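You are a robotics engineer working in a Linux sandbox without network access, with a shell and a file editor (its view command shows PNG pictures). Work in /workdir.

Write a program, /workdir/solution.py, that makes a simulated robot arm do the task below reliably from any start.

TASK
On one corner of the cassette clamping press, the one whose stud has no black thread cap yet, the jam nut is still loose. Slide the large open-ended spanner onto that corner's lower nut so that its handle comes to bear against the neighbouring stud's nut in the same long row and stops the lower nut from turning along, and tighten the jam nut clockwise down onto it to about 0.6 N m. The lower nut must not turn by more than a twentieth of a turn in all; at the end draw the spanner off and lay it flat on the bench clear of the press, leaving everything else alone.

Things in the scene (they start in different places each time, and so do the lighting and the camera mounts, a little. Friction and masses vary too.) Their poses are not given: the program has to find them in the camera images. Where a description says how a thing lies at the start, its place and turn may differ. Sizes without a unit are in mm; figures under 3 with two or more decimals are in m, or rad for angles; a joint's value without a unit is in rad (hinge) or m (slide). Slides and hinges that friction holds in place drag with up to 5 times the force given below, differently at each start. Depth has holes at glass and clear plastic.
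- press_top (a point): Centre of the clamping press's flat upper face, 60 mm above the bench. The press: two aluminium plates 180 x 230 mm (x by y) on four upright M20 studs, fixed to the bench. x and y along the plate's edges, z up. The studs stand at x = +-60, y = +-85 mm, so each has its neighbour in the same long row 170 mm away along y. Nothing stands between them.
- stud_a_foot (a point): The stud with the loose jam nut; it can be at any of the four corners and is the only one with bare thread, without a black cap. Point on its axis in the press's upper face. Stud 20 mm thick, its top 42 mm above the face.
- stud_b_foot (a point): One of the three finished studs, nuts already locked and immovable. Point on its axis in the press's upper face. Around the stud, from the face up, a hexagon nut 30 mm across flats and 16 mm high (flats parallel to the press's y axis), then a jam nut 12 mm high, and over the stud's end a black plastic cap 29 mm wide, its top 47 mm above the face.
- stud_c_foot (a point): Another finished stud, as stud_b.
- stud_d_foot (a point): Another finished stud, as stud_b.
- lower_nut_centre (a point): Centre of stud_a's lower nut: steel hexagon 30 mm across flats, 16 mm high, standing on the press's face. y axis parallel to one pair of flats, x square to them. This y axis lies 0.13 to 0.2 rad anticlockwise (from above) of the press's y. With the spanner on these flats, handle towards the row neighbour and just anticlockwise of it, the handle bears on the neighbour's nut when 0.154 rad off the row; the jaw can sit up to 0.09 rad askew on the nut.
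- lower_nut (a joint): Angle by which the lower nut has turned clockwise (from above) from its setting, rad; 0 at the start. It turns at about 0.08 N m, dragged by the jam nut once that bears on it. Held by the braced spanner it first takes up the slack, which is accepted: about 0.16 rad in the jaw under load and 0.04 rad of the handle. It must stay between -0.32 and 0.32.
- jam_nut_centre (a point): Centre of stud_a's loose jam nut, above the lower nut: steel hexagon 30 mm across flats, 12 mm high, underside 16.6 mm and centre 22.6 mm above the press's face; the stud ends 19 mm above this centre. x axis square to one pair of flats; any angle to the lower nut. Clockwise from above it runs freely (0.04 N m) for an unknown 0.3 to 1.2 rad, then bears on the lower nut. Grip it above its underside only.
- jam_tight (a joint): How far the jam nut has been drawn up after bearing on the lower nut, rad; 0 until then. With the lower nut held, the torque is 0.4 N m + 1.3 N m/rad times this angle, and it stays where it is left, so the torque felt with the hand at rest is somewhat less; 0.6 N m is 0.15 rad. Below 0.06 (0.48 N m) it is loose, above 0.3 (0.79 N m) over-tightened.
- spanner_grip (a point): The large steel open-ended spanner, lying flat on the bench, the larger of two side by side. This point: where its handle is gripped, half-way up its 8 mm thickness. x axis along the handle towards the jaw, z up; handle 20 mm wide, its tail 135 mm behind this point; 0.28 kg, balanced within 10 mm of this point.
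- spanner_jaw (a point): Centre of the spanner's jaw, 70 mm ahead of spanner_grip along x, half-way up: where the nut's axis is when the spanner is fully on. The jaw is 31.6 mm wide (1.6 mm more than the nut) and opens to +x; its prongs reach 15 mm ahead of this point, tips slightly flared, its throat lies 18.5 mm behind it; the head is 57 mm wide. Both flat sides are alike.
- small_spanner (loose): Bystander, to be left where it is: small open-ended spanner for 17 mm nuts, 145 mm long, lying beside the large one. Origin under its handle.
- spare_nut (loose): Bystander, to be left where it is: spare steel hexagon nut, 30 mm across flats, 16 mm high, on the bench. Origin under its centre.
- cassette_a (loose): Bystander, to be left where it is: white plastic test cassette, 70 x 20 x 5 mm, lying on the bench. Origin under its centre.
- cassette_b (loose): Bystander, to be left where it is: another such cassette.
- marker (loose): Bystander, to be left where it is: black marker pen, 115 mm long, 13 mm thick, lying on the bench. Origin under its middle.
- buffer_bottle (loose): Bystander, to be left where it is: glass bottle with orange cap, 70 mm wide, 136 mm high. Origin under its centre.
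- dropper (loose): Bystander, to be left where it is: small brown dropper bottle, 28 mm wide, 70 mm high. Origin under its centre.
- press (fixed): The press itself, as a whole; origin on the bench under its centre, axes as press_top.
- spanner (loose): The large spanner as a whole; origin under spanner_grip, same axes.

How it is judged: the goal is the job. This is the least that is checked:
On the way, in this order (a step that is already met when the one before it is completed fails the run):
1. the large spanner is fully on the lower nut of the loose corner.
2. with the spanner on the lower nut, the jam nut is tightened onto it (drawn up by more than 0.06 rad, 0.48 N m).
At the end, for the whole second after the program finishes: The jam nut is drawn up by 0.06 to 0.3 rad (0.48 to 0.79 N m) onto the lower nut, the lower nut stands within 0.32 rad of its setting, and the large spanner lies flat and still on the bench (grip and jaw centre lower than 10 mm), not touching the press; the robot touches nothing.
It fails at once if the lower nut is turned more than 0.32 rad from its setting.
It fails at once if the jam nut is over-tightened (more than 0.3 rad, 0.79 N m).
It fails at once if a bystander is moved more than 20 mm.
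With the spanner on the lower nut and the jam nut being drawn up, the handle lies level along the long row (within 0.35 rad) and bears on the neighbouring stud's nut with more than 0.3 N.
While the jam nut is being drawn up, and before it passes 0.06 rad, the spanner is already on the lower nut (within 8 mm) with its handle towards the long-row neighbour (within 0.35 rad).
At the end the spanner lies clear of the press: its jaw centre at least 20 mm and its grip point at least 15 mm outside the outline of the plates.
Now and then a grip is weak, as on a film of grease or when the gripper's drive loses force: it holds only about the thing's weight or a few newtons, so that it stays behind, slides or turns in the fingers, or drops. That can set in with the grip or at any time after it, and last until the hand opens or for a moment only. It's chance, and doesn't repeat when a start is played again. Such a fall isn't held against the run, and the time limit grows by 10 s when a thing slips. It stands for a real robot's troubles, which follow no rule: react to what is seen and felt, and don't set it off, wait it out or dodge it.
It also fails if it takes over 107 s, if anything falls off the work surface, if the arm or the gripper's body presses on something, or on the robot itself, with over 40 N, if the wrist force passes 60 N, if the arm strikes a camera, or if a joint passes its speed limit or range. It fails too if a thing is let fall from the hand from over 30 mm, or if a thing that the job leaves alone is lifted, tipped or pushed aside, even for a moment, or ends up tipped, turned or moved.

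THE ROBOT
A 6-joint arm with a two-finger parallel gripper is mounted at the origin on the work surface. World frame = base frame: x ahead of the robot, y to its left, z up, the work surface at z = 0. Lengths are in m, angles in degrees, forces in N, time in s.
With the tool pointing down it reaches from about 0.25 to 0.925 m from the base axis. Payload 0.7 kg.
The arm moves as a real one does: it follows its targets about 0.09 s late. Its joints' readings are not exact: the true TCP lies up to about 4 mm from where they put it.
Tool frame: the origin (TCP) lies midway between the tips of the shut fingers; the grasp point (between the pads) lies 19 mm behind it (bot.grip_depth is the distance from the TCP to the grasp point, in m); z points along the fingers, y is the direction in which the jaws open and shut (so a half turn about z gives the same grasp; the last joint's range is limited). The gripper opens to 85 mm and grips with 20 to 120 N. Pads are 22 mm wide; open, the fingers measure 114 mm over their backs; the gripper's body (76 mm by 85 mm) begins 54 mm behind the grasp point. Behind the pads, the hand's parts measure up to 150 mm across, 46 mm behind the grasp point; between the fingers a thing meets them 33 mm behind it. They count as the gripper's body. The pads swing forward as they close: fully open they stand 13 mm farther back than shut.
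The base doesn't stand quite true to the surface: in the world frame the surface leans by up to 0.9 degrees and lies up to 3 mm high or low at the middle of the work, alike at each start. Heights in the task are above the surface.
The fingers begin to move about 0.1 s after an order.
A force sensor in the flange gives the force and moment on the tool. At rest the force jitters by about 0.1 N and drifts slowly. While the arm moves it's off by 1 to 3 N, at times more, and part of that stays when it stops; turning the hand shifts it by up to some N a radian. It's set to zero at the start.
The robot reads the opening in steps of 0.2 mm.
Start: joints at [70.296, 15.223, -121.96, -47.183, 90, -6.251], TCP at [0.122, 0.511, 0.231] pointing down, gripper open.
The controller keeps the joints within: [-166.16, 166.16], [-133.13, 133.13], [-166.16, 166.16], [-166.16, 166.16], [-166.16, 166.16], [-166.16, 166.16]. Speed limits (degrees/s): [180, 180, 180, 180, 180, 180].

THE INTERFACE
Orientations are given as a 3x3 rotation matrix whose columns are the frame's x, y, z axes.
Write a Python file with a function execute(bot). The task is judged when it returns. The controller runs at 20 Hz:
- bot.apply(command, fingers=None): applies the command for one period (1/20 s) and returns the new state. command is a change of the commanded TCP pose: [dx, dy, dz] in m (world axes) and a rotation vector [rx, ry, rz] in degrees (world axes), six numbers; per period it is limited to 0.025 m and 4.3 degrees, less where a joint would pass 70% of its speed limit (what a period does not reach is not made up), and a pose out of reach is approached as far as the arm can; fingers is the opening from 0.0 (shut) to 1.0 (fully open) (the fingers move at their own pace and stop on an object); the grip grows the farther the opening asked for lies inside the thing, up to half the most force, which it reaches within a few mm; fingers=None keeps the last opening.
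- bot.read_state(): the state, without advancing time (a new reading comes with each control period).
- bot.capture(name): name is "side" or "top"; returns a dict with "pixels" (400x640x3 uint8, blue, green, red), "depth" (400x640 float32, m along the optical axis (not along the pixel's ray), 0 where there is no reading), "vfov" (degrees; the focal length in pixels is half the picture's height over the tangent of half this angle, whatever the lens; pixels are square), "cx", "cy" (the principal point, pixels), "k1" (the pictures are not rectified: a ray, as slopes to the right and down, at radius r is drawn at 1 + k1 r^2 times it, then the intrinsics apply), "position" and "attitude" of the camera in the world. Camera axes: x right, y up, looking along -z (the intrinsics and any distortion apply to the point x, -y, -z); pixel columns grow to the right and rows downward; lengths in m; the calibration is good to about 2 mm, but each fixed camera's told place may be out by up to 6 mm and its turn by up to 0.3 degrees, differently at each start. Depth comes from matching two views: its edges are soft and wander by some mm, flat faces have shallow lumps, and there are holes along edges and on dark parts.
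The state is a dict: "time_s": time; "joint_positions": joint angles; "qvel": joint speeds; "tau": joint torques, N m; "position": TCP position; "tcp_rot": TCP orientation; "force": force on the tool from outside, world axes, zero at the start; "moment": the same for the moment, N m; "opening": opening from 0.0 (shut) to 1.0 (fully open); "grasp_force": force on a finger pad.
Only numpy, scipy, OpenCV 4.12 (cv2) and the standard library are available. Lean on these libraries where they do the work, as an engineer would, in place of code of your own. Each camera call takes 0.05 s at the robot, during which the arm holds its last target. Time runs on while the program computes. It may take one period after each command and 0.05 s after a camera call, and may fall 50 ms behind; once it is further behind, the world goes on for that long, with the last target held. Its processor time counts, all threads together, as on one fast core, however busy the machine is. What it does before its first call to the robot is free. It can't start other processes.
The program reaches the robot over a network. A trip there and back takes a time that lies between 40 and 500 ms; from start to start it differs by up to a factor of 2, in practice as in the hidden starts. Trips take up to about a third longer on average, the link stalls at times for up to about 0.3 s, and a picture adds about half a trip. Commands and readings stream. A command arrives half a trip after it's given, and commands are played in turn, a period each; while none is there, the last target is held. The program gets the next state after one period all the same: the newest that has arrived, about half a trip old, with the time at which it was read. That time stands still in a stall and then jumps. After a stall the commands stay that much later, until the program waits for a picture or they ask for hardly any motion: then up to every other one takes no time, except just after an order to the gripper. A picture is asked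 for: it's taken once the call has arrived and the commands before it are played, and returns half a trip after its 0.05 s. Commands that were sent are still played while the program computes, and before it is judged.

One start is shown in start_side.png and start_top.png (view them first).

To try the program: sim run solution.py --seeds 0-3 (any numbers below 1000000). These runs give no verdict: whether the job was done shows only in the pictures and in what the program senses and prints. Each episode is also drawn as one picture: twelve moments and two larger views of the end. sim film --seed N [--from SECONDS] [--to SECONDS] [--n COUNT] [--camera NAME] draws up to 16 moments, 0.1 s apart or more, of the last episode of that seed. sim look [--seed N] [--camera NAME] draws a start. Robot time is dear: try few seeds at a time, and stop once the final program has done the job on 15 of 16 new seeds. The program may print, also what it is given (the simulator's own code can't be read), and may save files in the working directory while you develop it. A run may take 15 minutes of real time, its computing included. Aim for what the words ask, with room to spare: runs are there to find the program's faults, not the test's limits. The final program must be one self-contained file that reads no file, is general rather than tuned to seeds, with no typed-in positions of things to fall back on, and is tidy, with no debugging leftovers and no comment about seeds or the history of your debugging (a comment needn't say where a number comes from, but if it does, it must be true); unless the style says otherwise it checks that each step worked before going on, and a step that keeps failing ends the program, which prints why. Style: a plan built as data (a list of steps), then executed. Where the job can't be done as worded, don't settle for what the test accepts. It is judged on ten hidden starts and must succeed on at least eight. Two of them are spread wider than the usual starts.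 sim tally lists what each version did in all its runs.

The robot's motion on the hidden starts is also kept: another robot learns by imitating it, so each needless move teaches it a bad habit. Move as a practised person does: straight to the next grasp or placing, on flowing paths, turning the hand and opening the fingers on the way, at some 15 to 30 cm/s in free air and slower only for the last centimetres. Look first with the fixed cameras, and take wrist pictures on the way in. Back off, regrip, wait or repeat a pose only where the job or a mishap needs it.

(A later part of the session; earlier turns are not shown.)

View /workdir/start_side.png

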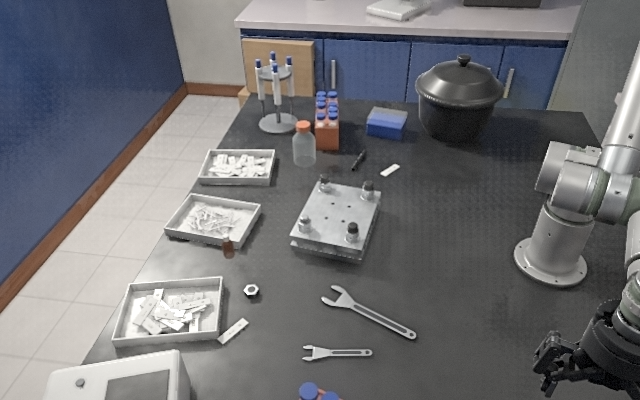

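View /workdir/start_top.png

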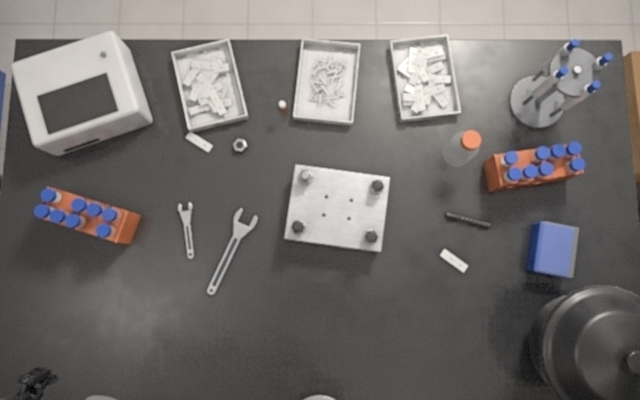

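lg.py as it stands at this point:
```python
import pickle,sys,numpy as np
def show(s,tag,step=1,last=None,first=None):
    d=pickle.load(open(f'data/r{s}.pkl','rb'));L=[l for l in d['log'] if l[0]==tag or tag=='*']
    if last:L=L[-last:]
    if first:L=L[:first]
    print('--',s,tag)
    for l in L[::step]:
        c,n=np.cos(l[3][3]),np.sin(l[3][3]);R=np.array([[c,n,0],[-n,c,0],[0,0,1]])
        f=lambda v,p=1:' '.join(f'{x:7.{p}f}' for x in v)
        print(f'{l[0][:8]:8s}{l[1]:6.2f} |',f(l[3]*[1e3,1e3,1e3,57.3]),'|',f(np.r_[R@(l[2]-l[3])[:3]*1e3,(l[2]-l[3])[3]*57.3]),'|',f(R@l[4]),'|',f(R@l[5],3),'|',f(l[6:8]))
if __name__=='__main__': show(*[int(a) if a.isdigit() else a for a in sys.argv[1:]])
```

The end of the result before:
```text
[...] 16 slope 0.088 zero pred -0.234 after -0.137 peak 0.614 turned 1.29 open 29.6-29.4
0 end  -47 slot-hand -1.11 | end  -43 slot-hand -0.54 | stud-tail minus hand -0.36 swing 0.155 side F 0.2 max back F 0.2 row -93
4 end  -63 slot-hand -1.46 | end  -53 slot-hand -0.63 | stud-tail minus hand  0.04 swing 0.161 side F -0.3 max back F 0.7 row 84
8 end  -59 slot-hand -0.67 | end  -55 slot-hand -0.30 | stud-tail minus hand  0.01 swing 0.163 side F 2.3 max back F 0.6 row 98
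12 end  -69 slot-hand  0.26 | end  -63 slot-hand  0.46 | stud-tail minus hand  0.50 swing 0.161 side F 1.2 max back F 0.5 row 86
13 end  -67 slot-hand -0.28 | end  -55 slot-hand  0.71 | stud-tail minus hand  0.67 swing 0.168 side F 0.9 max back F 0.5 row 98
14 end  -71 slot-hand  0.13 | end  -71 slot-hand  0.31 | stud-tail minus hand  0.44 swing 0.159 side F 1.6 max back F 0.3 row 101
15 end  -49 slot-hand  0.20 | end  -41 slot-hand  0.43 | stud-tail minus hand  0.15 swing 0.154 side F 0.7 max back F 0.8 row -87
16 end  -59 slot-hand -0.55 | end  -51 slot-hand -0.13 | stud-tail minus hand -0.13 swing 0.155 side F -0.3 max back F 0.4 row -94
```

```bash
cd /workdir; python3 lg.py 12 '*' 2 | awk '($2>11.5 && $2<14.6) || ($2>40.6 && $2<42.8)|| ($2>52.3 && $2<54.8)'; python3 lg.py 8 '*' 1 | awk '($2>4.9 && $2<6.9)'; python3 - <<'E'
import pickle,numpy as np
for s in(0,4,8,12,13,14,15,16):
    L=pickle.load(open(f'data/r{s}.pkl','rb'))['log'];m={}
    for l in L: m[l[0]]=max(m.get(l[0],0),round(np.linalg.norm(l[4])))
    print(s,m)
E
```

```text
-- 12 *
slide_on 11.57 |   601.5  -113.8    65.2    96.1 |     6.8     0.7    -0.4    -0.4 |    -0.7     2.7    -2.4 |   0.464   0.057   0.215 |    17.6    60.9
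slide_on 11.68 |   600.9  -111.0    65.2    95.9 |     6.4     0.7    -0.4    -0.4 |    -0.7     2.7    -2.9 |   0.486   0.047   0.247 |    17.6    60.9
slide_on 11.76 |   600.5  -108.9    65.2    95.8 |     6.0     0.8    -0.4    -0.4 |    -0.4     4.0    -3.2 |   0.488   0.048   0.254 |    17.6    60.9
slide_on 11.88 |   599.8  -105.9    65.2    95.6 |     3.4     0.6    -0.4    -0.2 |    -1.0     3.1    -3.3 |   0.511   0.043   0.277 |    17.6    60.9
slide_on 11.97 |   599.3  -103.5    65.2    95.5 |     1.3     0.4    -0.4    -0.1 |    -0.9     2.7    -3.1 |   0.483  -0.000   0.260 |    17.6    60.9
slide_on 12.07 |   599.1  -102.3    65.3    95.5 |     0.5     0.5    -0.5    -0.0 |    -1.3     2.7    -3.2 |   0.461   0.002   0.244 |    17.6    60.9
slide_on 12.18 |   599.1  -102.1    65.4    95.4 |     0.8     0.5    -0.6    -0.0 |    -2.2     2.9    -3.8 |   0.429   0.199   0.256 |    17.6    60.9
leave_on 12.28 |   599.0  -102.1    65.5    95.4 |    -0.1     0.7    -1.2    -0.1 |    -3.3     2.5    -3.6 |   0.377   0.417   0.224 |    17.6    60.9
leave_on 12.37 |   598.9  -102.0    65.6    95.4 |    -1.1     0.8    -2.4    -0.2 |    -4.9     2.4    -4.1 |   0.336   0.699   0.204 |    17.6    60.9
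leave_on 12.47 |   598.9  -101.9    65.6    95.4 |    -1.2     0.8    -3.6    -0.2 |    -5.5     2.7    -3.7 |   0.356   0.959   0.209 |    17.6    60.9
leave_on 12.57 |   598.9  -101.9    65.7    95.3 |    -1.2     0.8    -4.1    -0.1 |    -4.9     4.2    -4.1 |   0.576   0.856   0.269 |    17.6    60.9
leave_on 12.68 |   599.0  -101.9    65.9    95.3 |    -1.1     1.0    -4.7    -0.1 |    -3.5     4.8    -4.7 |   0.699   0.726   0.298 |    17.6    60.9
leave_on 12.78 |   599.1  -102.0    66.0    95.3 |    -1.1     1.1    -5.2    -0.1 |    -3.3     5.3    -4.2 |   0.754   0.648   0.333 |    17.6    60.9
leave_on 12.88 |   599.2  -102.0    66.1    95.3 |    -1.1     1.1    -5.7    -0.1 |    -2.6     5.2    -4.3 |   0.806   0.606   0.342 |    17.6    60.9
leave_on 12.97 |   599.3  -102.0    65.8    95.3 |    -1.1     1.2    -5.8    -0.1 |    -2.7     5.3    -3.5 |   0.829   0.531   0.348 |    17.6    61.0
leave_on 13.07 |   599.3  -102.0    65.5    95.3 |    -1.1     1.2    -5.9    -0.1 |    -2.1     5.4    -3.2 |   0.874   0.476   0.383 |    17.6    61.0
leave_on 13.18 |   599.4  -102.0    65.3    95.3 |    -1.1     1.3    -6.1    -0.1 |    -1.9     5.8    -2.5 |   0.927   0.415   0.392 |    17.6    61.1
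leave_on 13.27 |   599.4  -102.0    65.0    95.3 |    -1.0     1.3    -6.2    -0.1 |    -2.2     6.2    -1.7 |   0.948   0.373   0.408 |    17.6    61.1
leave_on 13.37 |   599.4  -102.0    64.7    95.3 |    -1.0     1.3    -6.3    -0.1 |    -2.0     6.0    -1.8 |   0.958   0.346   0.425 |    17.6    61.1
leave_on 13.47 |   599.4  -102.0    64.3    95.3 |    -1.0     1.3    -6.3    -0.1 |    -1.8     6.5    -2.0 |   0.966   0.334   0.424 |    17.6    61.1
leave_on 13.57 |   599.4  -102.0    63.9    95.3 |    -1.0     1.3    -6.3    -0.1 |    -2.3     6.6    -1.5 |   0.977   0.314   0.431 |    17.6    61.1
leave_on 13.68 |   599.4  -102.0    63.4    95.3 |    -1.0     1.4    -6.2    -0.1 |    -2.5     6.6    -1.8 |   1.007   0.278   0.433 |    17.6    61.1
leave_on 13.78 |   599.4  -102.0    63.0    95.3 |    -1.0     1.4    -6.2    -0.1 |    -2.1     6.4    -1.7 |   1.002   0.273   0.449 |    17.6    61.1
leave_on 13.87 |   599.5  -102.0    62.7    95.3 |    -1.0     1.4    -6.3    -0.1 |    -2.0     6.2    -0.9 |   1.036   0.264   0.439 |    17.6    61.1
leave_on 13.97 |   599.5  -102.0    62.2    95.3 |    -1.0     1.4    -6.2    -0.1 |    -2.1     5.9    -1.3 |   1.057   0.241   0.450 |    17.6    61.1
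leave_on 14.07 |   599.5  -102.0    61.8    95.3 |    -1.0     1.4    -6.2    -0.1 |    -2.1     5.8    -0.9 |   1.057   0.243   0.449 |    17.6    61.2
leave_on 14.18 |   599.5  -102.0    61.4    95.3 |    -1.0     1.4    -6.2    -0.1 |    -2.3     6.9    -0.7 |   1.095   0.224   0.462 |    17.6    61.2
leave_on 14.28 |   599.5  -102.0    61.1    95.3 |    -1.0     1.4    -6.3    -0.1 |    -1.8     6.4    -0.6 |   1.111   0.245   0.459 |    17.6    61.2
let_go   14.36 |   599.5  -102.1    60.8    95.3 |    -1.0     1.4    -6.2    -0.1 |    -1.6     6.7    -0.8 |   1.120   0.237   0.454 |    17.6    61.2
let_go   14.47 |   599.6  -102.1    60.5    95.3 |    -0.9     1.5    -5.9    -0.1 |    -0.6     8.0     2.3 |   1.433   0.039   0.507 |    17.6    61.6
let_go   14.57 |   599.7  -102.1    60.4    95.3 |    -0.9     1.6    -5.8    -0.1 |    -0.2     9.0     4.8 |   1.601  -0.050   0.521 |    17.6    61.9
pick_spa 40.62 |   599.4  -101.1    65.4   -84.8 |     1.3    -0.9    -4.1    -0.1 |    -1.5     1.4     0.6 |  -0.077  -0.070   0.073 |    45.1     0.0
pick_spa 40.73 |   599.1  -101.7    62.6   -84.8 |     0.8    -0.4    -1.3    -0.1 |    -1.3     2.1     0.3 |  -0.070  -0.071   0.065 |    45.1     0.0
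pick_spa 40.82 |   599.1  -102.1    62.2   -84.9 |     0.4    -0.4    -0.9    -0.0 |    -1.8     2.4     0.5 |  -0.106  -0.093   0.098 |    45.1     0.0
pick_spa 40.92 |   599.1  -102.3    62.3   -84.9 |     0.3    -0.4    -1.0    -0.0 |    -2.5     2.1     0.5 |  -0.094  -0.110   0.109 |    33.1     0.0
pick_spa 41.02 |   599.0  -102.4    62.4   -84.9 |     0.2    -0.3    -1.1    -0.0 |    -4.3    -5.6    13.4 |  -2.037   0.486   0.322 |    18.6    38.7
carry_to 41.12 |   599.0  -102.4    62.4   -84.9 |     0.2    -0.3    -1.0    -0.0 |    -4.0    -5.8    14.6 |  -1.680   0.424   0.327 |    17.6    60.0
carry_to 41.23 |   598.9  -102.4    62.3   -84.9 |     0.6    -0.2     0.0     0.0 |    -1.4    -2.5     4.3 |  -0.938  -0.004   0.243 |    17.6    59.7
carry_to 41.31 |   598.7  -102.3    62.0   -84.9 |     1.9     0.0     2.0     0.0 |    -1.7    -0.3     1.7 |  -0.637  -0.116   0.219 |    19.5    12.5
carry_to 41.42 |   598.7  -102.3    62.0   -84.9 |     4.7     0.0     3.3     0.0 |    -1.8     0.4     1.3 |  -0.630  -0.103   0.215 |    19.5    11.8
carry_to 41.52 |   598.4  -102.6    61.9   -84.9 |     9.2     0.3     3.9     0.0 |    -1.3     1.9     1.1 |  -0.073  -0.037   0.185 |    19.5    11.7
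carry_to 41.61 |   598.3  -103.0    61.9   -84.9 |    14.6     0.6     3.9     0.1 |    -2.4    11.2    -0.3 |   1.778   0.040   0.143 |    19.5    11.6
carry_to 41.72 |   598.6  -105.8    62.9   -84.9 |    17.7     1.4     2.9     0.5 |    -1.7    10.4     1.2 |   1.511   0.088   0.131 |    19.5    10.8
carry_to 41.82 |   599.0  -110.5    63.6   -84.9 |    18.8     3.0     2.3     1.3 |    -2.2     9.5    -0.3 |   1.435   0.090   0.118 |    19.5    10.3
carry_to 41.91 |   599.5  -115.8    64.2   -84.8 |    18.2     4.5     2.6     2.1 |    -2.6     9.4     0.2 |   1.118   0.032   0.142 |    19.5     9.7
carry_to 42.02 |   600.2  -122.1    64.9   -84.3 |    14.3     5.1     5.8     2.0 |    -2.1     2.9     0.4 |   0.265   0.073   0.055 |    19.5    10.2
carry_to 42.12 |   601.5  -128.4    65.6   -83.5 |     8.4     4.5    14.8     1.2 |    -3.3    -1.1    -1.9 |  -0.606   0.081   0.020 |    19.3    11.5
carry_to 42.22 |   603.9  -133.0    66.9   -82.8 |     3.6     2.6    29.2     0.6 |    -1.2    -2.4     0.8 |  -0.577   0.079   0.041 |    19.3    11.5
carry_to 42.32 |   604.5  -135.1    68.1   -82.4 |     0.9     0.4    45.0     0.2 |    -2.0     0.3    -0.9 |  -0.337  -0.084   0.068 |    18.8    11.4
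carry_to 42.42 |   605.5  -135.6    79.3   -82.3 |    -1.7    -6.8    45.0     0.0 |    -0.9     0.9     0.3 |  -0.080  -0.051   0.041 |     2.8     0.0
carry_to 42.52 |   606.1  -135.6    96.6   -82.3 |    -2.5    -9.6    31.8     0.0 |    -1.8     1.0     0.0 |  -0.068  -0.045   0.045 |     0.0     0.0
let_go   42.62 |   605.6  -135.7   115.0   -82.2 |    -2.5    -9.1    13.3    -0.0 |    -0.1     1.7    -0.6 |  -0.062  -0.035   0.046 |     0.0     0.0
let_go   42.73 |   602.3  -135.5   127.6   -82.2 |    -1.8    -5.8     0.8    -0.0 |    -0.1     1.0     0.4 |  -0.126  -0.045   0.068 |     0.0     0.0
pick_spa 52.39 |   598.5  -100.4    58.7    95.2 |    -0.2     0.2    -1.9    -0.0 |     1.1     4.6     5.9 |   0.835  -0.309  -0.017 |    45.1     2.9
pick_spa 52.49 |   598.5  -100.5    57.6    95.2 |    -0.2     0.2    -0.7    -0.0 |     2.1     6.3     9.9 |   1.254  -0.417  -0.032 |    45.1     4.8
pick_spa 52.58 |   598.5  -100.5    57.6    95.2 |    -0.2     0.3     3.7    -0.0 |     2.9     8.7    13.2 |   1.756  -0.596  -0.048 |    45.1     6.7
pick_spa 52.68 |   598.5  -100.5    57.6    95.2 |    -0.2     0.3     3.7    -0.0 |     3.6    10.0    15.6 |   2.054  -0.704  -0.062 |    45.1     7.9
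pick_spa 52.78 |   598.3  -100.4    57.7    95.2 |    -0.3     0.1     3.6    -0.0 |    -0.4    -0.6     1.6 |  -0.146   0.078   0.007 |    45.1     0.4
pick_spa 52.89 |   597.3  -100.1    58.1    95.2 |    -0.6    -0.9     3.2    -0.0 |    -0.8     0.1     0.6 |   0.008  -0.027   0.029 |    43.7     0.0
pick_spa 52.98 |   597.3  -100.3    59.3    95.2 |    -0.5    -0.9     2.0     0.0 |     1.5    12.3    17.5 |   2.374  -0.337   0.016 |    30.8    10.1
pick_spa 53.08 |   598.1  -100.3    60.3    95.2 |    -0.4    -0.2     1.0     0.0 |    -0.4    -4.7     5.5 |  -0.788   0.008   0.059 |    17.9    61.4
carry_to 53.18 |   598.1  -100.3    60.3    95.2 |    -0.5    -0.2     1.2     0.0 |    -0.5    -5.1     3.7 |  -1.053   0.085   0.045 |    17.9    61.1
carry_to 53.29 |   598.1  -100.3    60.3    95.2 |    -0.9    -0.2     2.0     0.0 |    -0.4    -5.8     2.3 |  -1.348   0.058   0.107 |    17.9    61.0
carry_to 53.39 |   598.1  -100.2    60.2    95.2 |    -2.1    -0.2     3.7     0.0 |    -0.4    -7.3    -1.6 |  -1.524   0.070   0.085 |    19.0    25.3
carry_to 53.49 |   598.1  -100.2    60.2    95.2 |    -4.8    -0.2     5.1     0.0 |    -0.6    -7.1    -1.8 |  -1.526   0.075   0.095 |    19.0    24.3
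carry_to 53.58 |   598.0  -100.1    60.9    95.2 |    -9.5    -0.2     4.8     0.0 |     0.5    -7.9    -1.6 |  -1.713  -0.016   0.061 |    19.0    23.5
carry_to 53.69 |   598.1  -101.3    62.7    95.2 |   -13.8    -0.3     3.1     0.0 |     1.2    -8.3    -1.2 |  -1.866  -0.170   0.064 |    19.0    21.0
carry_to 53.78 |   598.4  -104.0    63.8    95.2 |   -16.7    -0.7     2.0     0.2 |     2.0    -7.8     0.5 |  -1.694  -0.245   0.055 |    19.0    19.0
carry_to 53.89 |   598.9  -109.2    64.4    95.2 |   -17.2    -2.0     1.4     0.9 |     2.4    -6.8    -0.6 |  -1.641  -0.264   0.034 |    18.8    22.2
carry_to 53.99 |   599.4  -114.7    65.1    95.2 |   -17.2    -3.7     1.0     1.7 |     1.4    -5.6    -0.2 |  -1.379  -0.284   0.024 |    18.6    23.7
carry_to 54.09 |   600.0  -120.3    65.7    95.6 |   -15.2    -4.9     2.5     2.0 |     1.3    -1.4    -0.3 |  -0.664  -0.283   0.009 |    18.6    23.7
carry_to 54.18 |   600.8  -125.6    66.1    96.2 |   -11.1    -4.8     8.7     1.5 |     2.2     3.3    -0.3 |   0.363  -0.286  -0.038 |    18.3    23.7
carry_to 54.28 |   603.2  -131.2    66.9    97.0 |    -5.4    -3.1    21.7     0.8 |     1.5     2.7     0.0 |   0.513  -0.283   0.022 |    17.9    23.7
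carry_to 54.38 |   604.7  -134.6    67.8    97.5 |    -1.9    -1.9    39.3     0.3 |     4.7    -1.0    11.5 |  -0.103  -0.437   0.011 |    15.5     7.4
carry_to 54.48 |   605.2  -135.6    74.2    97.7 |    -0.6    -1.0    49.1     0.1 |     0.3     1.6    -0.9 |  -0.017   0.003   0.017 |     0.7     0.0
carry_to 54.58 |   605.5  -135.6    89.5    97.7 |    -0.5    -0.5    39.5     0.0 |    -1.1     0.0    -0.6 |  -0.031   0.009   0.004 |     0.0     0.0
let_go   54.69 |   606.1  -135.6   110.6    97.8 |    -0.5     0.1    18.4     0.0 |    -1.3     1.0     0.0 |  -0.062  -0.002   0.025 |     0.0     0.0
let_go   54.78 |   606.7  -135.6   124.4    97.8 |    -0.3     0.7     4.6    -0.0 |    -1.6     1.0     0.9 |  -0.009   0.007   0.003 |     0.0     0.0
pick_spa  4.91 |   382.0   249.0    -1.7   -33.6 |     0.1    -0.3    -2.4     0.0 |    -5.0     8.4     0.5 |   0.003   0.009  -0.068 |    45.1     0.0
pick_spa  4.95 |   382.0   249.0    -1.9   -33.6 |     0.1    -0.3    -2.4     0.0 |    -5.6     8.4     0.3 |   0.009   0.015  -0.059 |    45.1     0.0
pick_spa  5.00 |   382.0   249.0    -2.1   -33.6 |     0.1    -0.3    -2.4     0.0 |    -5.7     8.3     0.6 |   0.002   0.024  -0.063 |    45.1     0.0
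pick_spa  5.05 |   382.0   249.0    -2.3   -33.6 |     0.1    -0.3    -2.4     0.0 |    -5.8     7.9     0.7 |  -0.007   0.021  -0.060 |    45.1     0.0
pick_spa  5.09 |   382.0   249.0    -2.5   -33.6 |     0.1    -0.3    -2.4     0.0 |    -5.3     8.2     1.1 |   0.006   0.025  -0.062 |    45.1     0.0
pick_spa  5.16 |   382.0   249.0    -2.7   -33.6 |     0.1    -0.3    -2.4     0.0 |    -4.9     8.4     0.8 |  -0.003   0.018  -0.074 |    45.1     0.0
pick_spa  5.20 |   382.0   249.0    -2.9   -33.6 |     0.1    -0.3    -2.4     0.0 |    -5.1     8.4     0.8 |   0.004   0.020  -0.060 |    45.1     0.0
pick_spa  5.26 |   382.0   249.0    -3.1   -33.6 |     0.1    -0.3    -2.4     0.0 |    -5.2     8.5     0.9 |   0.009   0.022  -0.072 |    45.1     0.0
pick_spa  5.31 |   382.0   249.0    -3.3   -33.6 |     0.1    -0.3    -2.4     0.0 |    -5.1     8.1     0.5 |  -0.001   0.008  -0.059 |    45.1     0.0
pick_spa  5.35 |   382.0   249.0    -3.5   -33.6 |     0.1    -0.3    -2.4     0.0 |    -5.1     7.5     0.3 |   0.011   0.018  -0.052 |    45.1     0.0
pick_spa  5.41 |   382.0   249.0    -3.7   -33.6 |     0.1    -0.3    -2.4     0.0 |    -4.9     7.8     0.8 |   0.000  -0.000  -0.056 |    45.1     0.0
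pick_spa  5.45 |   382.0   249.0    -3.9   -33.6 |     0.1    -0.3    -2.4     0.0 |    -5.1     8.0     0.9 |   0.005   0.019  -0.060 |    45.1     0.0
pick_spa  5.51 |   382.0   249.0    -4.1   -33.6 |     0.1    -0.3    -2.4     0.0 |    -5.3     8.2     0.7 |   0.001   0.017  -0.061 |    45.1     0.0
pick_spa  5.56 |   382.0   249.0    -4.3   -33.6 |     0.1    -0.3    -2.4     0.0 |    -5.2     8.4     0.5 |  -0.011   0.016  -0.065 |    45.1     0.0
pick_spa  5.61 |   382.1   249.0    -4.4   -33.6 |     0.1    -0.3    -2.5     0.0 |    -7.3     5.0     6.7 |  -0.742   0.419  -0.087 |    45.1     3.3
pick_spa  5.65 |   382.1   249.0    -2.4   -33.6 |     0.0    -0.4    -1.7     0.0 |    -8.7     3.2    10.2 |  -1.175   0.675  -0.128 |    45.1     5.1
pick_spa  5.71 |   382.1   249.0    -2.4   -33.6 |     0.0    -0.4     0.6     0.0 |   -10.2     0.7    14.1 |  -1.683   0.944  -0.159 |    45.1     7.1
pick_spa  5.76 |   382.2   249.1    -2.4   -33.6 |     0.0    -0.4     2.9     0.0 |   -11.6    -1.6    18.0 |  -2.160   1.233  -0.191 |    45.1     8.9
pick_spa  5.81 |   382.2   249.1    -2.4   -33.6 |    -0.0    -0.5     3.7     0.0 |   -12.7    -3.4    22.0 |  -2.617   1.506  -0.217 |    45.1    10.9
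pick_spa  5.84 |   382.2   249.1    -2.4   -33.6 |    -0.0    -0.5     3.7     0.0 |   -13.8    -4.9    24.0 |  -2.952   1.685  -0.249 |    45.1    12.1
pick_spa  5.91 |   382.2   249.1    -2.4   -33.6 |    -0.0    -0.5     3.7     0.0 |   -16.1    -7.9    29.3 |  -3.577   2.050  -0.292 |    45.1    14.6
pick_spa  5.96 |   382.3   249.1    -2.4   -33.6 |    -0.1    -0.6     3.7     0.0 |   -17.2   -10.1    33.2 |  -4.057   2.332  -0.327 |    45.1    16.5
pick_spa  6.00 |   382.3   249.1    -2.5   -33.6 |    -0.1    -0.6     3.8     0.0 |   -18.5   -12.0    36.3 |  -4.453   2.548  -0.349 |    45.1    18.1
pick_spa  6.05 |   382.3   249.1    -2.5   -33.6 |    -0.1    -0.6     3.8     0.0 |   -17.6   -11.2    35.0 |  -4.217   2.403  -0.353 |    45.1    17.4
pick_spa  6.11 |   382.3   249.1    -2.4   -33.6 |    -0.1    -0.6     3.7     0.0 |   -17.5   -11.1    34.8 |  -4.201   2.379  -0.346 |    45.1    17.3
pick_spa  6.14 |   382.2   249.1    -2.4   -33.6 |    -0.0    -0.5     3.7     0.0 |   -13.3    -4.2    19.9 |  -2.701   1.603  -0.278 |    45.1    10.0
pick_spa  6.21 |   381.9   249.0    -1.8   -33.6 |     0.1    -0.2     3.1     0.0 |    -5.1     8.1     0.1 |   0.041  -0.005  -0.066 |    45.1     0.0
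pick_spa  6.26 |   382.1   249.0    -0.8   -33.6 |     0.0    -0.3     2.1     0.0 |    -5.2     8.0     0.4 |  -0.016   0.002  -0.071 |    45.1     0.0
pick_spa  6.29 |   382.1   249.0    -0.4   -33.6 |     0.0    -0.4     1.7     0.0 |    -5.5     8.1    -0.0 |  -0.008   0.009  -0.065 |    45.1     0.0
pick_spa  6.36 |   382.2   249.1     0.0   -33.6 |    -0.0    -0.5     1.3     0.0 |    -5.3     8.9    -0.4 |   0.001   0.007  -0.064 |    36.6     0.0
pick_spa  6.41 |   382.2   249.1     0.2   -33.6 |    -0.0    -0.5     1.1     0.0 |    -5.3     8.2     0.1 |  -0.001   0.016  -0.063 |    29.4     0.0
pick_spa  6.46 |   382.3   249.2     0.6   -33.6 |    -0.0    -0.7     0.7     0.0 |    -4.9     9.6     0.6 |   0.056   0.002  -0.072 |    21.8     0.0
pick_spa  6.51 |   382.5   249.3     0.9   -33.6 |    -0.1    -0.8     0.4     0.0 |    -4.3     8.2    -2.7 |   0.041   0.015  -0.065 |    17.6    60.7
carry_to  6.56 |   382.3   249.2     0.9   -33.6 |    -0.0    -0.7     0.5     0.0 |    -4.6     7.9    -3.2 |  -0.025   0.004  -0.058 |    17.6    60.6
carry_to  6.61 |   382.3   249.2     1.0   -33.6 |    -0.0    -0.6     1.3     0.0 |    -4.7     7.6    -3.0 |  -0.015   0.010  -0.063 |    17.6    60.6
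carry_to  6.65 |   382.4   249.2     1.1   -33.6 |    -0.1    -0.7     3.4     0.0 |    -4.9     7.5    -3.2 |  -0.024  -0.011  -0.062 |    17.6    60.6
carry_to  6.71 |   382.5   249.3     1.3   -33.6 |    -0.1    -0.8     7.3     0.0 |    -4.8     7.9    -3.3 |  -0.016  -0.018  -0.055 |    17.6    60.6
carry_to  6.76 |   382.6   249.3     1.5   -33.6 |    -0.2    -0.9    13.5     0.0 |    -4.8     8.2    -3.2 |  -0.018  -0.030  -0.060 |    17.6    60.6
carry_to  6.81 |   382.6   249.4     1.6   -33.6 |    -0.2    -0.9    22.0     0.0 |    -4.9     7.4    -3.7 |  -0.016  -0.035  -0.065 |    17.6    60.6
carry_to  6.86 |   382.7   249.4     1.7   -33.6 |    -0.3    -1.0    32.5     0.0 |    -4.7     7.5    -3.6 |  -0.009  -0.055  -0.068 |    17.6    60.6
0 {'pick_spanner': 25, 'carry_to_press': 16, 'slide_on': 16, 'leave_on_nut': 15, 'grip_jam_nut': 30, 'tighten': 31, 'carry_to_bench': 23, 'lay_down': 21}
4 {'pick_spanner': 23, 'carry_to_press': 8, 'slide_on': 5, 'leave_on_nut': 19, 'grip_jam_nut': 14, 'tighten': 14, 'carry_to_bench': 24, 'lay_down': 13}
8 {'pick_spanner': 42, 'carry_to_press': 13, 'slide_on': 6, 'leave_on_nut': 10, 'grip_jam_nut': 13, 'tighten': 14, 'carry_to_bench': 23, 'lay_down': 23}
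12 {'pick_spanner': 61, 'carry_to_press': 10, 'slide_on': 12, 'leave_on_nut': 18, 'let_go': 11, 'find_spanner_again': 18, 'grip_jam_nut': 17, 'tighten': 17, 'carry_to_bench': 16, 'lay_down': 29}
13 {'pick_spanner': 26, 'carry_to_press': 8, 'slide_on': 5, 'leave_on_nut': 16, 'grip_jam_nut': 9, 'tighten': 15, 'carry_to_bench': 18, 'lay_down': 16}
14 {'pick_spanner': 20, 'carry_to_press': 6, 'slide_on': 5, 'leave_on_nut': 10, 'grip_jam_nut': 15, 'tighten': 16, 'carry_to_bench': 16, 'lay_down': 13}
15 {'pick_spanner': 24, 'carry_to_press': 6, 'slide_on': 7, 'leave_on_nut': 14, 'grip_jam_nut': 19, 'tighten': 22, 'carry_to_bench': 13, 'lay_down': 14}
16 {'pick_spanner': 36, 'carry_to_press': 8, 'slide_on': 4, 'leave_on_nut': 19, 'grip_jam_nut': 14, 'tighten': 14, 'carry_to_bench': 31, 'lay_down': 24}
```

```bash
cd /workdir; python3 - <<'E'
import pickle,numpy as np
L=pickle.load(open(f'data/r12.pkl','rb'))['log'];print(max(L,key=lambda l:np.linalg.norm(l[4]))[1])
E
python3 lg.py 12 '*' 1 | awk '($2>24.6 && $2<25.4) || ($2>64.7 && $2<65.5)'; python3 lg.py 16 carry_to_bench 2 200 26
```

```text
25.1
pick_spa 24.61 |   600.9  -100.5    57.6    95.7 |    -0.2     0.2    -1.9     0.0 |     1.4     4.0     7.6 |   0.892  -0.335  -0.018 |    45.1     3.4
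pick_spa 24.64 |   600.9  -100.5    57.7    95.7 |    -0.2     0.2    -0.5     0.0 |     1.9     4.5     8.7 |   1.013  -0.385  -0.033 |    45.1     3.8
pick_spa 24.71 |   601.0  -100.5    57.6    95.7 |    -0.2     0.2     2.3     0.0 |     2.5     6.3    11.4 |   1.403  -0.515  -0.040 |    45.1     5.2
pick_spa 24.75 |   601.0  -100.5    57.6    95.7 |    -0.2     0.2     3.7     0.0 |     3.1     7.1    13.1 |   1.616  -0.583  -0.059 |    45.1     5.9
pick_spa 24.81 |   601.0  -100.5    57.6    95.7 |    -0.2     0.3     3.7     0.0 |     3.5     8.8    15.3 |   1.937  -0.701  -0.068 |    45.1     7.1
pick_spa 24.85 |   601.0  -100.5    57.6    95.7 |    -0.2     0.3     3.7     0.0 |     3.5     8.5    15.2 |   1.893  -0.688  -0.063 |    45.1     7.2
pick_spa 24.89 |   601.0  -100.5    57.6    95.7 |    -0.2     0.3     3.7     0.0 |     3.4     8.4    15.2 |   1.884  -0.680  -0.072 |    45.1     7.1
pick_spa 24.94 |   600.8  -100.4    57.7    95.7 |    -0.3     0.1     3.6     0.0 |     0.6    -0.5     1.5 |  -0.119   0.071  -0.007 |    45.1     0.4
pick_spa 25.00 |   600.1  -100.2    57.8    95.7 |    -0.5    -0.6     3.5     0.0 |     0.2     0.4    -0.0 |  -0.004  -0.019   0.014 |    45.1     0.0
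pick_spa 25.05 |   599.9  -100.2    58.1    95.7 |    -0.6    -0.8     3.2     0.0 |    -0.3     0.4     0.3 |   0.009  -0.028   0.027 |    43.7     0.0
pick_spa 25.10 |   599.0  -100.3    58.4    95.7 |    -0.5    -1.7     2.9     0.0 |     7.8    40.8    44.2 |   8.366  -1.633  -0.126 |    36.9    21.7
pick_spa 25.16 |   599.1  -100.1    59.5    95.7 |    -0.8    -1.6     1.8     0.0 |    -0.3    -1.4     1.8 |  -0.200   0.055   0.005 |    28.2     0.1
pick_spa 25.21 |   599.3  -100.2    59.9    95.7 |    -0.6    -1.4     1.4     0.0 |    -0.3     4.3    11.5 |   0.845  -0.061   0.027 |    20.7     5.5
pick_spa 25.25 |   599.4  -100.2    60.2    95.7 |    -0.6    -1.3     1.1     0.0 |    -0.1     5.5    10.0 |   0.784  -0.083   0.098 |    17.9    60.7
carry_to 25.31 |   599.4  -100.2    60.2    95.7 |    -0.6    -1.3     1.1     0.0 |    -0.5     5.3     8.6 |   0.702   0.007   0.078 |    17.9    60.4
carry_to 25.36 |   599.4  -100.2    60.2    95.7 |    -0.6    -1.3     1.2     0.0 |    -0.6     5.3     8.5 |   0.701   0.008   0.076 |    17.9    60.4
pick_spa 64.76 |   598.5  -100.9    57.6    95.1 |    -0.2     0.2    -0.5     0.0 |     1.9     5.2     8.0 |   1.014  -0.359  -0.020 |    45.1     3.8
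pick_spa 64.81 |   598.6  -100.9    57.6    95.1 |    -0.2     0.2     2.3     0.0 |     2.4     6.8    10.7 |   1.320  -0.478  -0.047 |    45.1     5.0
pick_spa 64.85 |   598.6  -100.9    57.6    95.1 |    -0.2     0.2     3.7     0.0 |     2.8     8.0    12.7 |   1.610  -0.564  -0.044 |    45.1     6.1
pick_spa 64.91 |   598.6  -100.9    57.6    95.1 |    -0.2     0.2     3.7     0.0 |     3.2     9.0    14.6 |   1.884  -0.672  -0.061 |    45.1     7.1
pick_spa 64.95 |   598.6  -100.9    57.6    95.1 |    -0.2     0.2     3.7     0.0 |     3.3     9.1    14.9 |   1.886  -0.671  -0.051 |    45.1     7.3
pick_spa 65.00 |   598.6  -100.9    57.6    95.1 |    -0.2     0.2     3.7     0.0 |     3.4     9.1    15.1 |   1.867  -0.671  -0.059 |    45.1     7.3
pick_spa 65.06 |   598.3  -100.9    57.7    95.1 |    -0.3    -0.0     3.6     0.0 |    -0.4     0.6     0.6 |  -0.071   0.024   0.009 |    45.1     0.0
pick_spa 65.11 |   597.7  -100.7    57.8    95.1 |    -0.5    -0.6     3.5     0.0 |     0.2     0.4    -0.1 |  -0.019  -0.012   0.007 |    45.1     0.0
pick_spa 65.16 |   597.5  -100.6    58.1    95.1 |    -0.6    -0.9     3.2     0.0 |    -0.5     0.9     0.2 |  -0.015  -0.026   0.028 |    43.7     0.0
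pick_spa 65.21 |   597.4  -100.7    58.6    95.1 |    -0.6    -1.0     2.7     0.0 |     0.2     5.0     6.2 |   0.819   0.043  -0.006 |    36.9     2.6
pick_spa 65.24 |   597.6  -100.7    59.2    95.1 |    -0.5    -0.7     2.1     0.0 |    -0.7    -3.2     0.8 |  -0.170   0.098  -0.019 |    31.9     0.2
pick_spa 65.31 |   597.4  -100.9    59.8    95.1 |    -0.4    -0.9     1.5     0.0 |     0.6    12.8    10.4 |   2.138   0.005   0.009 |    21.8     5.6
pick_spa 65.34 |   598.1  -100.8    60.3    95.1 |    -0.4    -0.2     1.0    -0.0 |    -0.1    -4.1     1.3 |  -0.951  -0.002   0.080 |    17.9    62.0
carry_to 65.40 |   598.1  -100.7    60.3    95.1 |    -0.5    -0.2     1.1    -0.0 |    -0.5    -4.7     3.7 |  -1.016   0.100   0.060 |    17.9    61.2
carry_to 65.45 |   598.1  -100.7    60.3    95.1 |    -0.5    -0.2     1.2    -0.0 |    -0.7    -5.1     4.0 |  -1.006   0.115   0.062 |    17.9    61.2
-- 16 carry_to_bench
carry_to 24.65 |   590.5   -99.2    62.4   -85.5 |     0.0     0.0    -1.1    -0.0 |   -10.2   -15.9    24.7 |  -2.958   1.005  -0.078 |    17.9    59.6
carry_to 24.74 |   590.5   -99.2    62.4   -85.5 |    -0.2     0.0    -0.7    -0.0 |   -10.4   -16.0    24.9 |  -2.961   0.997  -0.067 |    17.9    59.6
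carry_to 24.85 |   590.5   -99.2    62.4   -85.5 |    -0.8     0.1     0.7    -0.0 |   -10.3   -16.1    24.8 |  -2.958   0.994  -0.064 |    17.9    59.6
carry_to 24.95 |   590.5   -99.2    62.4   -85.5 |    -2.7     0.1     2.3    -0.0 |   -10.4   -15.9    24.6 |  -2.956   0.997  -0.082 |    17.9    59.6
carry_to 25.05 |   590.5   -99.2    62.4   -85.5 |    -6.6     0.0     3.2     0.0 |   -10.3   -16.0    24.7 |  -2.967   0.952  -0.038 |    17.9    59.6
carry_to 25.13 |   590.5   -99.1    62.5   -85.6 |   -12.0     0.0     3.3     0.0 |    -6.3   -11.8    14.0 |  -2.251   0.185  -0.074 |    17.9    58.4
carry_to 25.25 |   590.2   -98.1    62.6   -85.6 |   -16.7    -0.2     3.2     0.3 |    -2.7    -2.4     0.4 |  -0.263  -0.420  -0.017 |    17.6    58.6
carry_to 25.35 |   589.8   -93.6    62.9   -85.6 |   -18.0    -1.3     2.9     0.9 |    -5.3     0.1    -3.0 |   0.299   0.153   0.035 |    17.6    58.7
carry_to 25.45 |   589.1   -87.3    63.7   -85.5 |   -17.2    -2.7     2.5     1.7 |    -6.0    -0.2    -2.1 |   0.262   0.203   0.016 |    17.6    58.7
carry_to 25.55 |   587.9   -81.0    64.2   -85.3 |   -14.5    -3.0     4.0     2.1 |    -6.1    -0.1    -3.8 |   0.024   0.240  -0.137 |    17.6    58.7
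carry_to 25.64 |   586.1   -75.6    64.5   -84.8 |   -10.2    -2.0    10.2     1.9 |    -5.9    -1.8    -2.0 |  -0.071   0.256  -0.106 |    17.6    58.7
carry_to 25.74 |   584.6   -70.4    65.5   -84.0 |    -4.9    -1.0    22.2     1.1 |    -6.6    -1.1    -1.3 |  -0.070   0.266  -0.113 |    17.6    58.7
carry_to 25.83 |   583.3   -66.8    67.3   -83.3 |    -1.3    -0.4    37.7     0.4 |    -8.3    -1.6    -4.0 |  -0.082   0.293  -0.109 |    17.6    58.7
```

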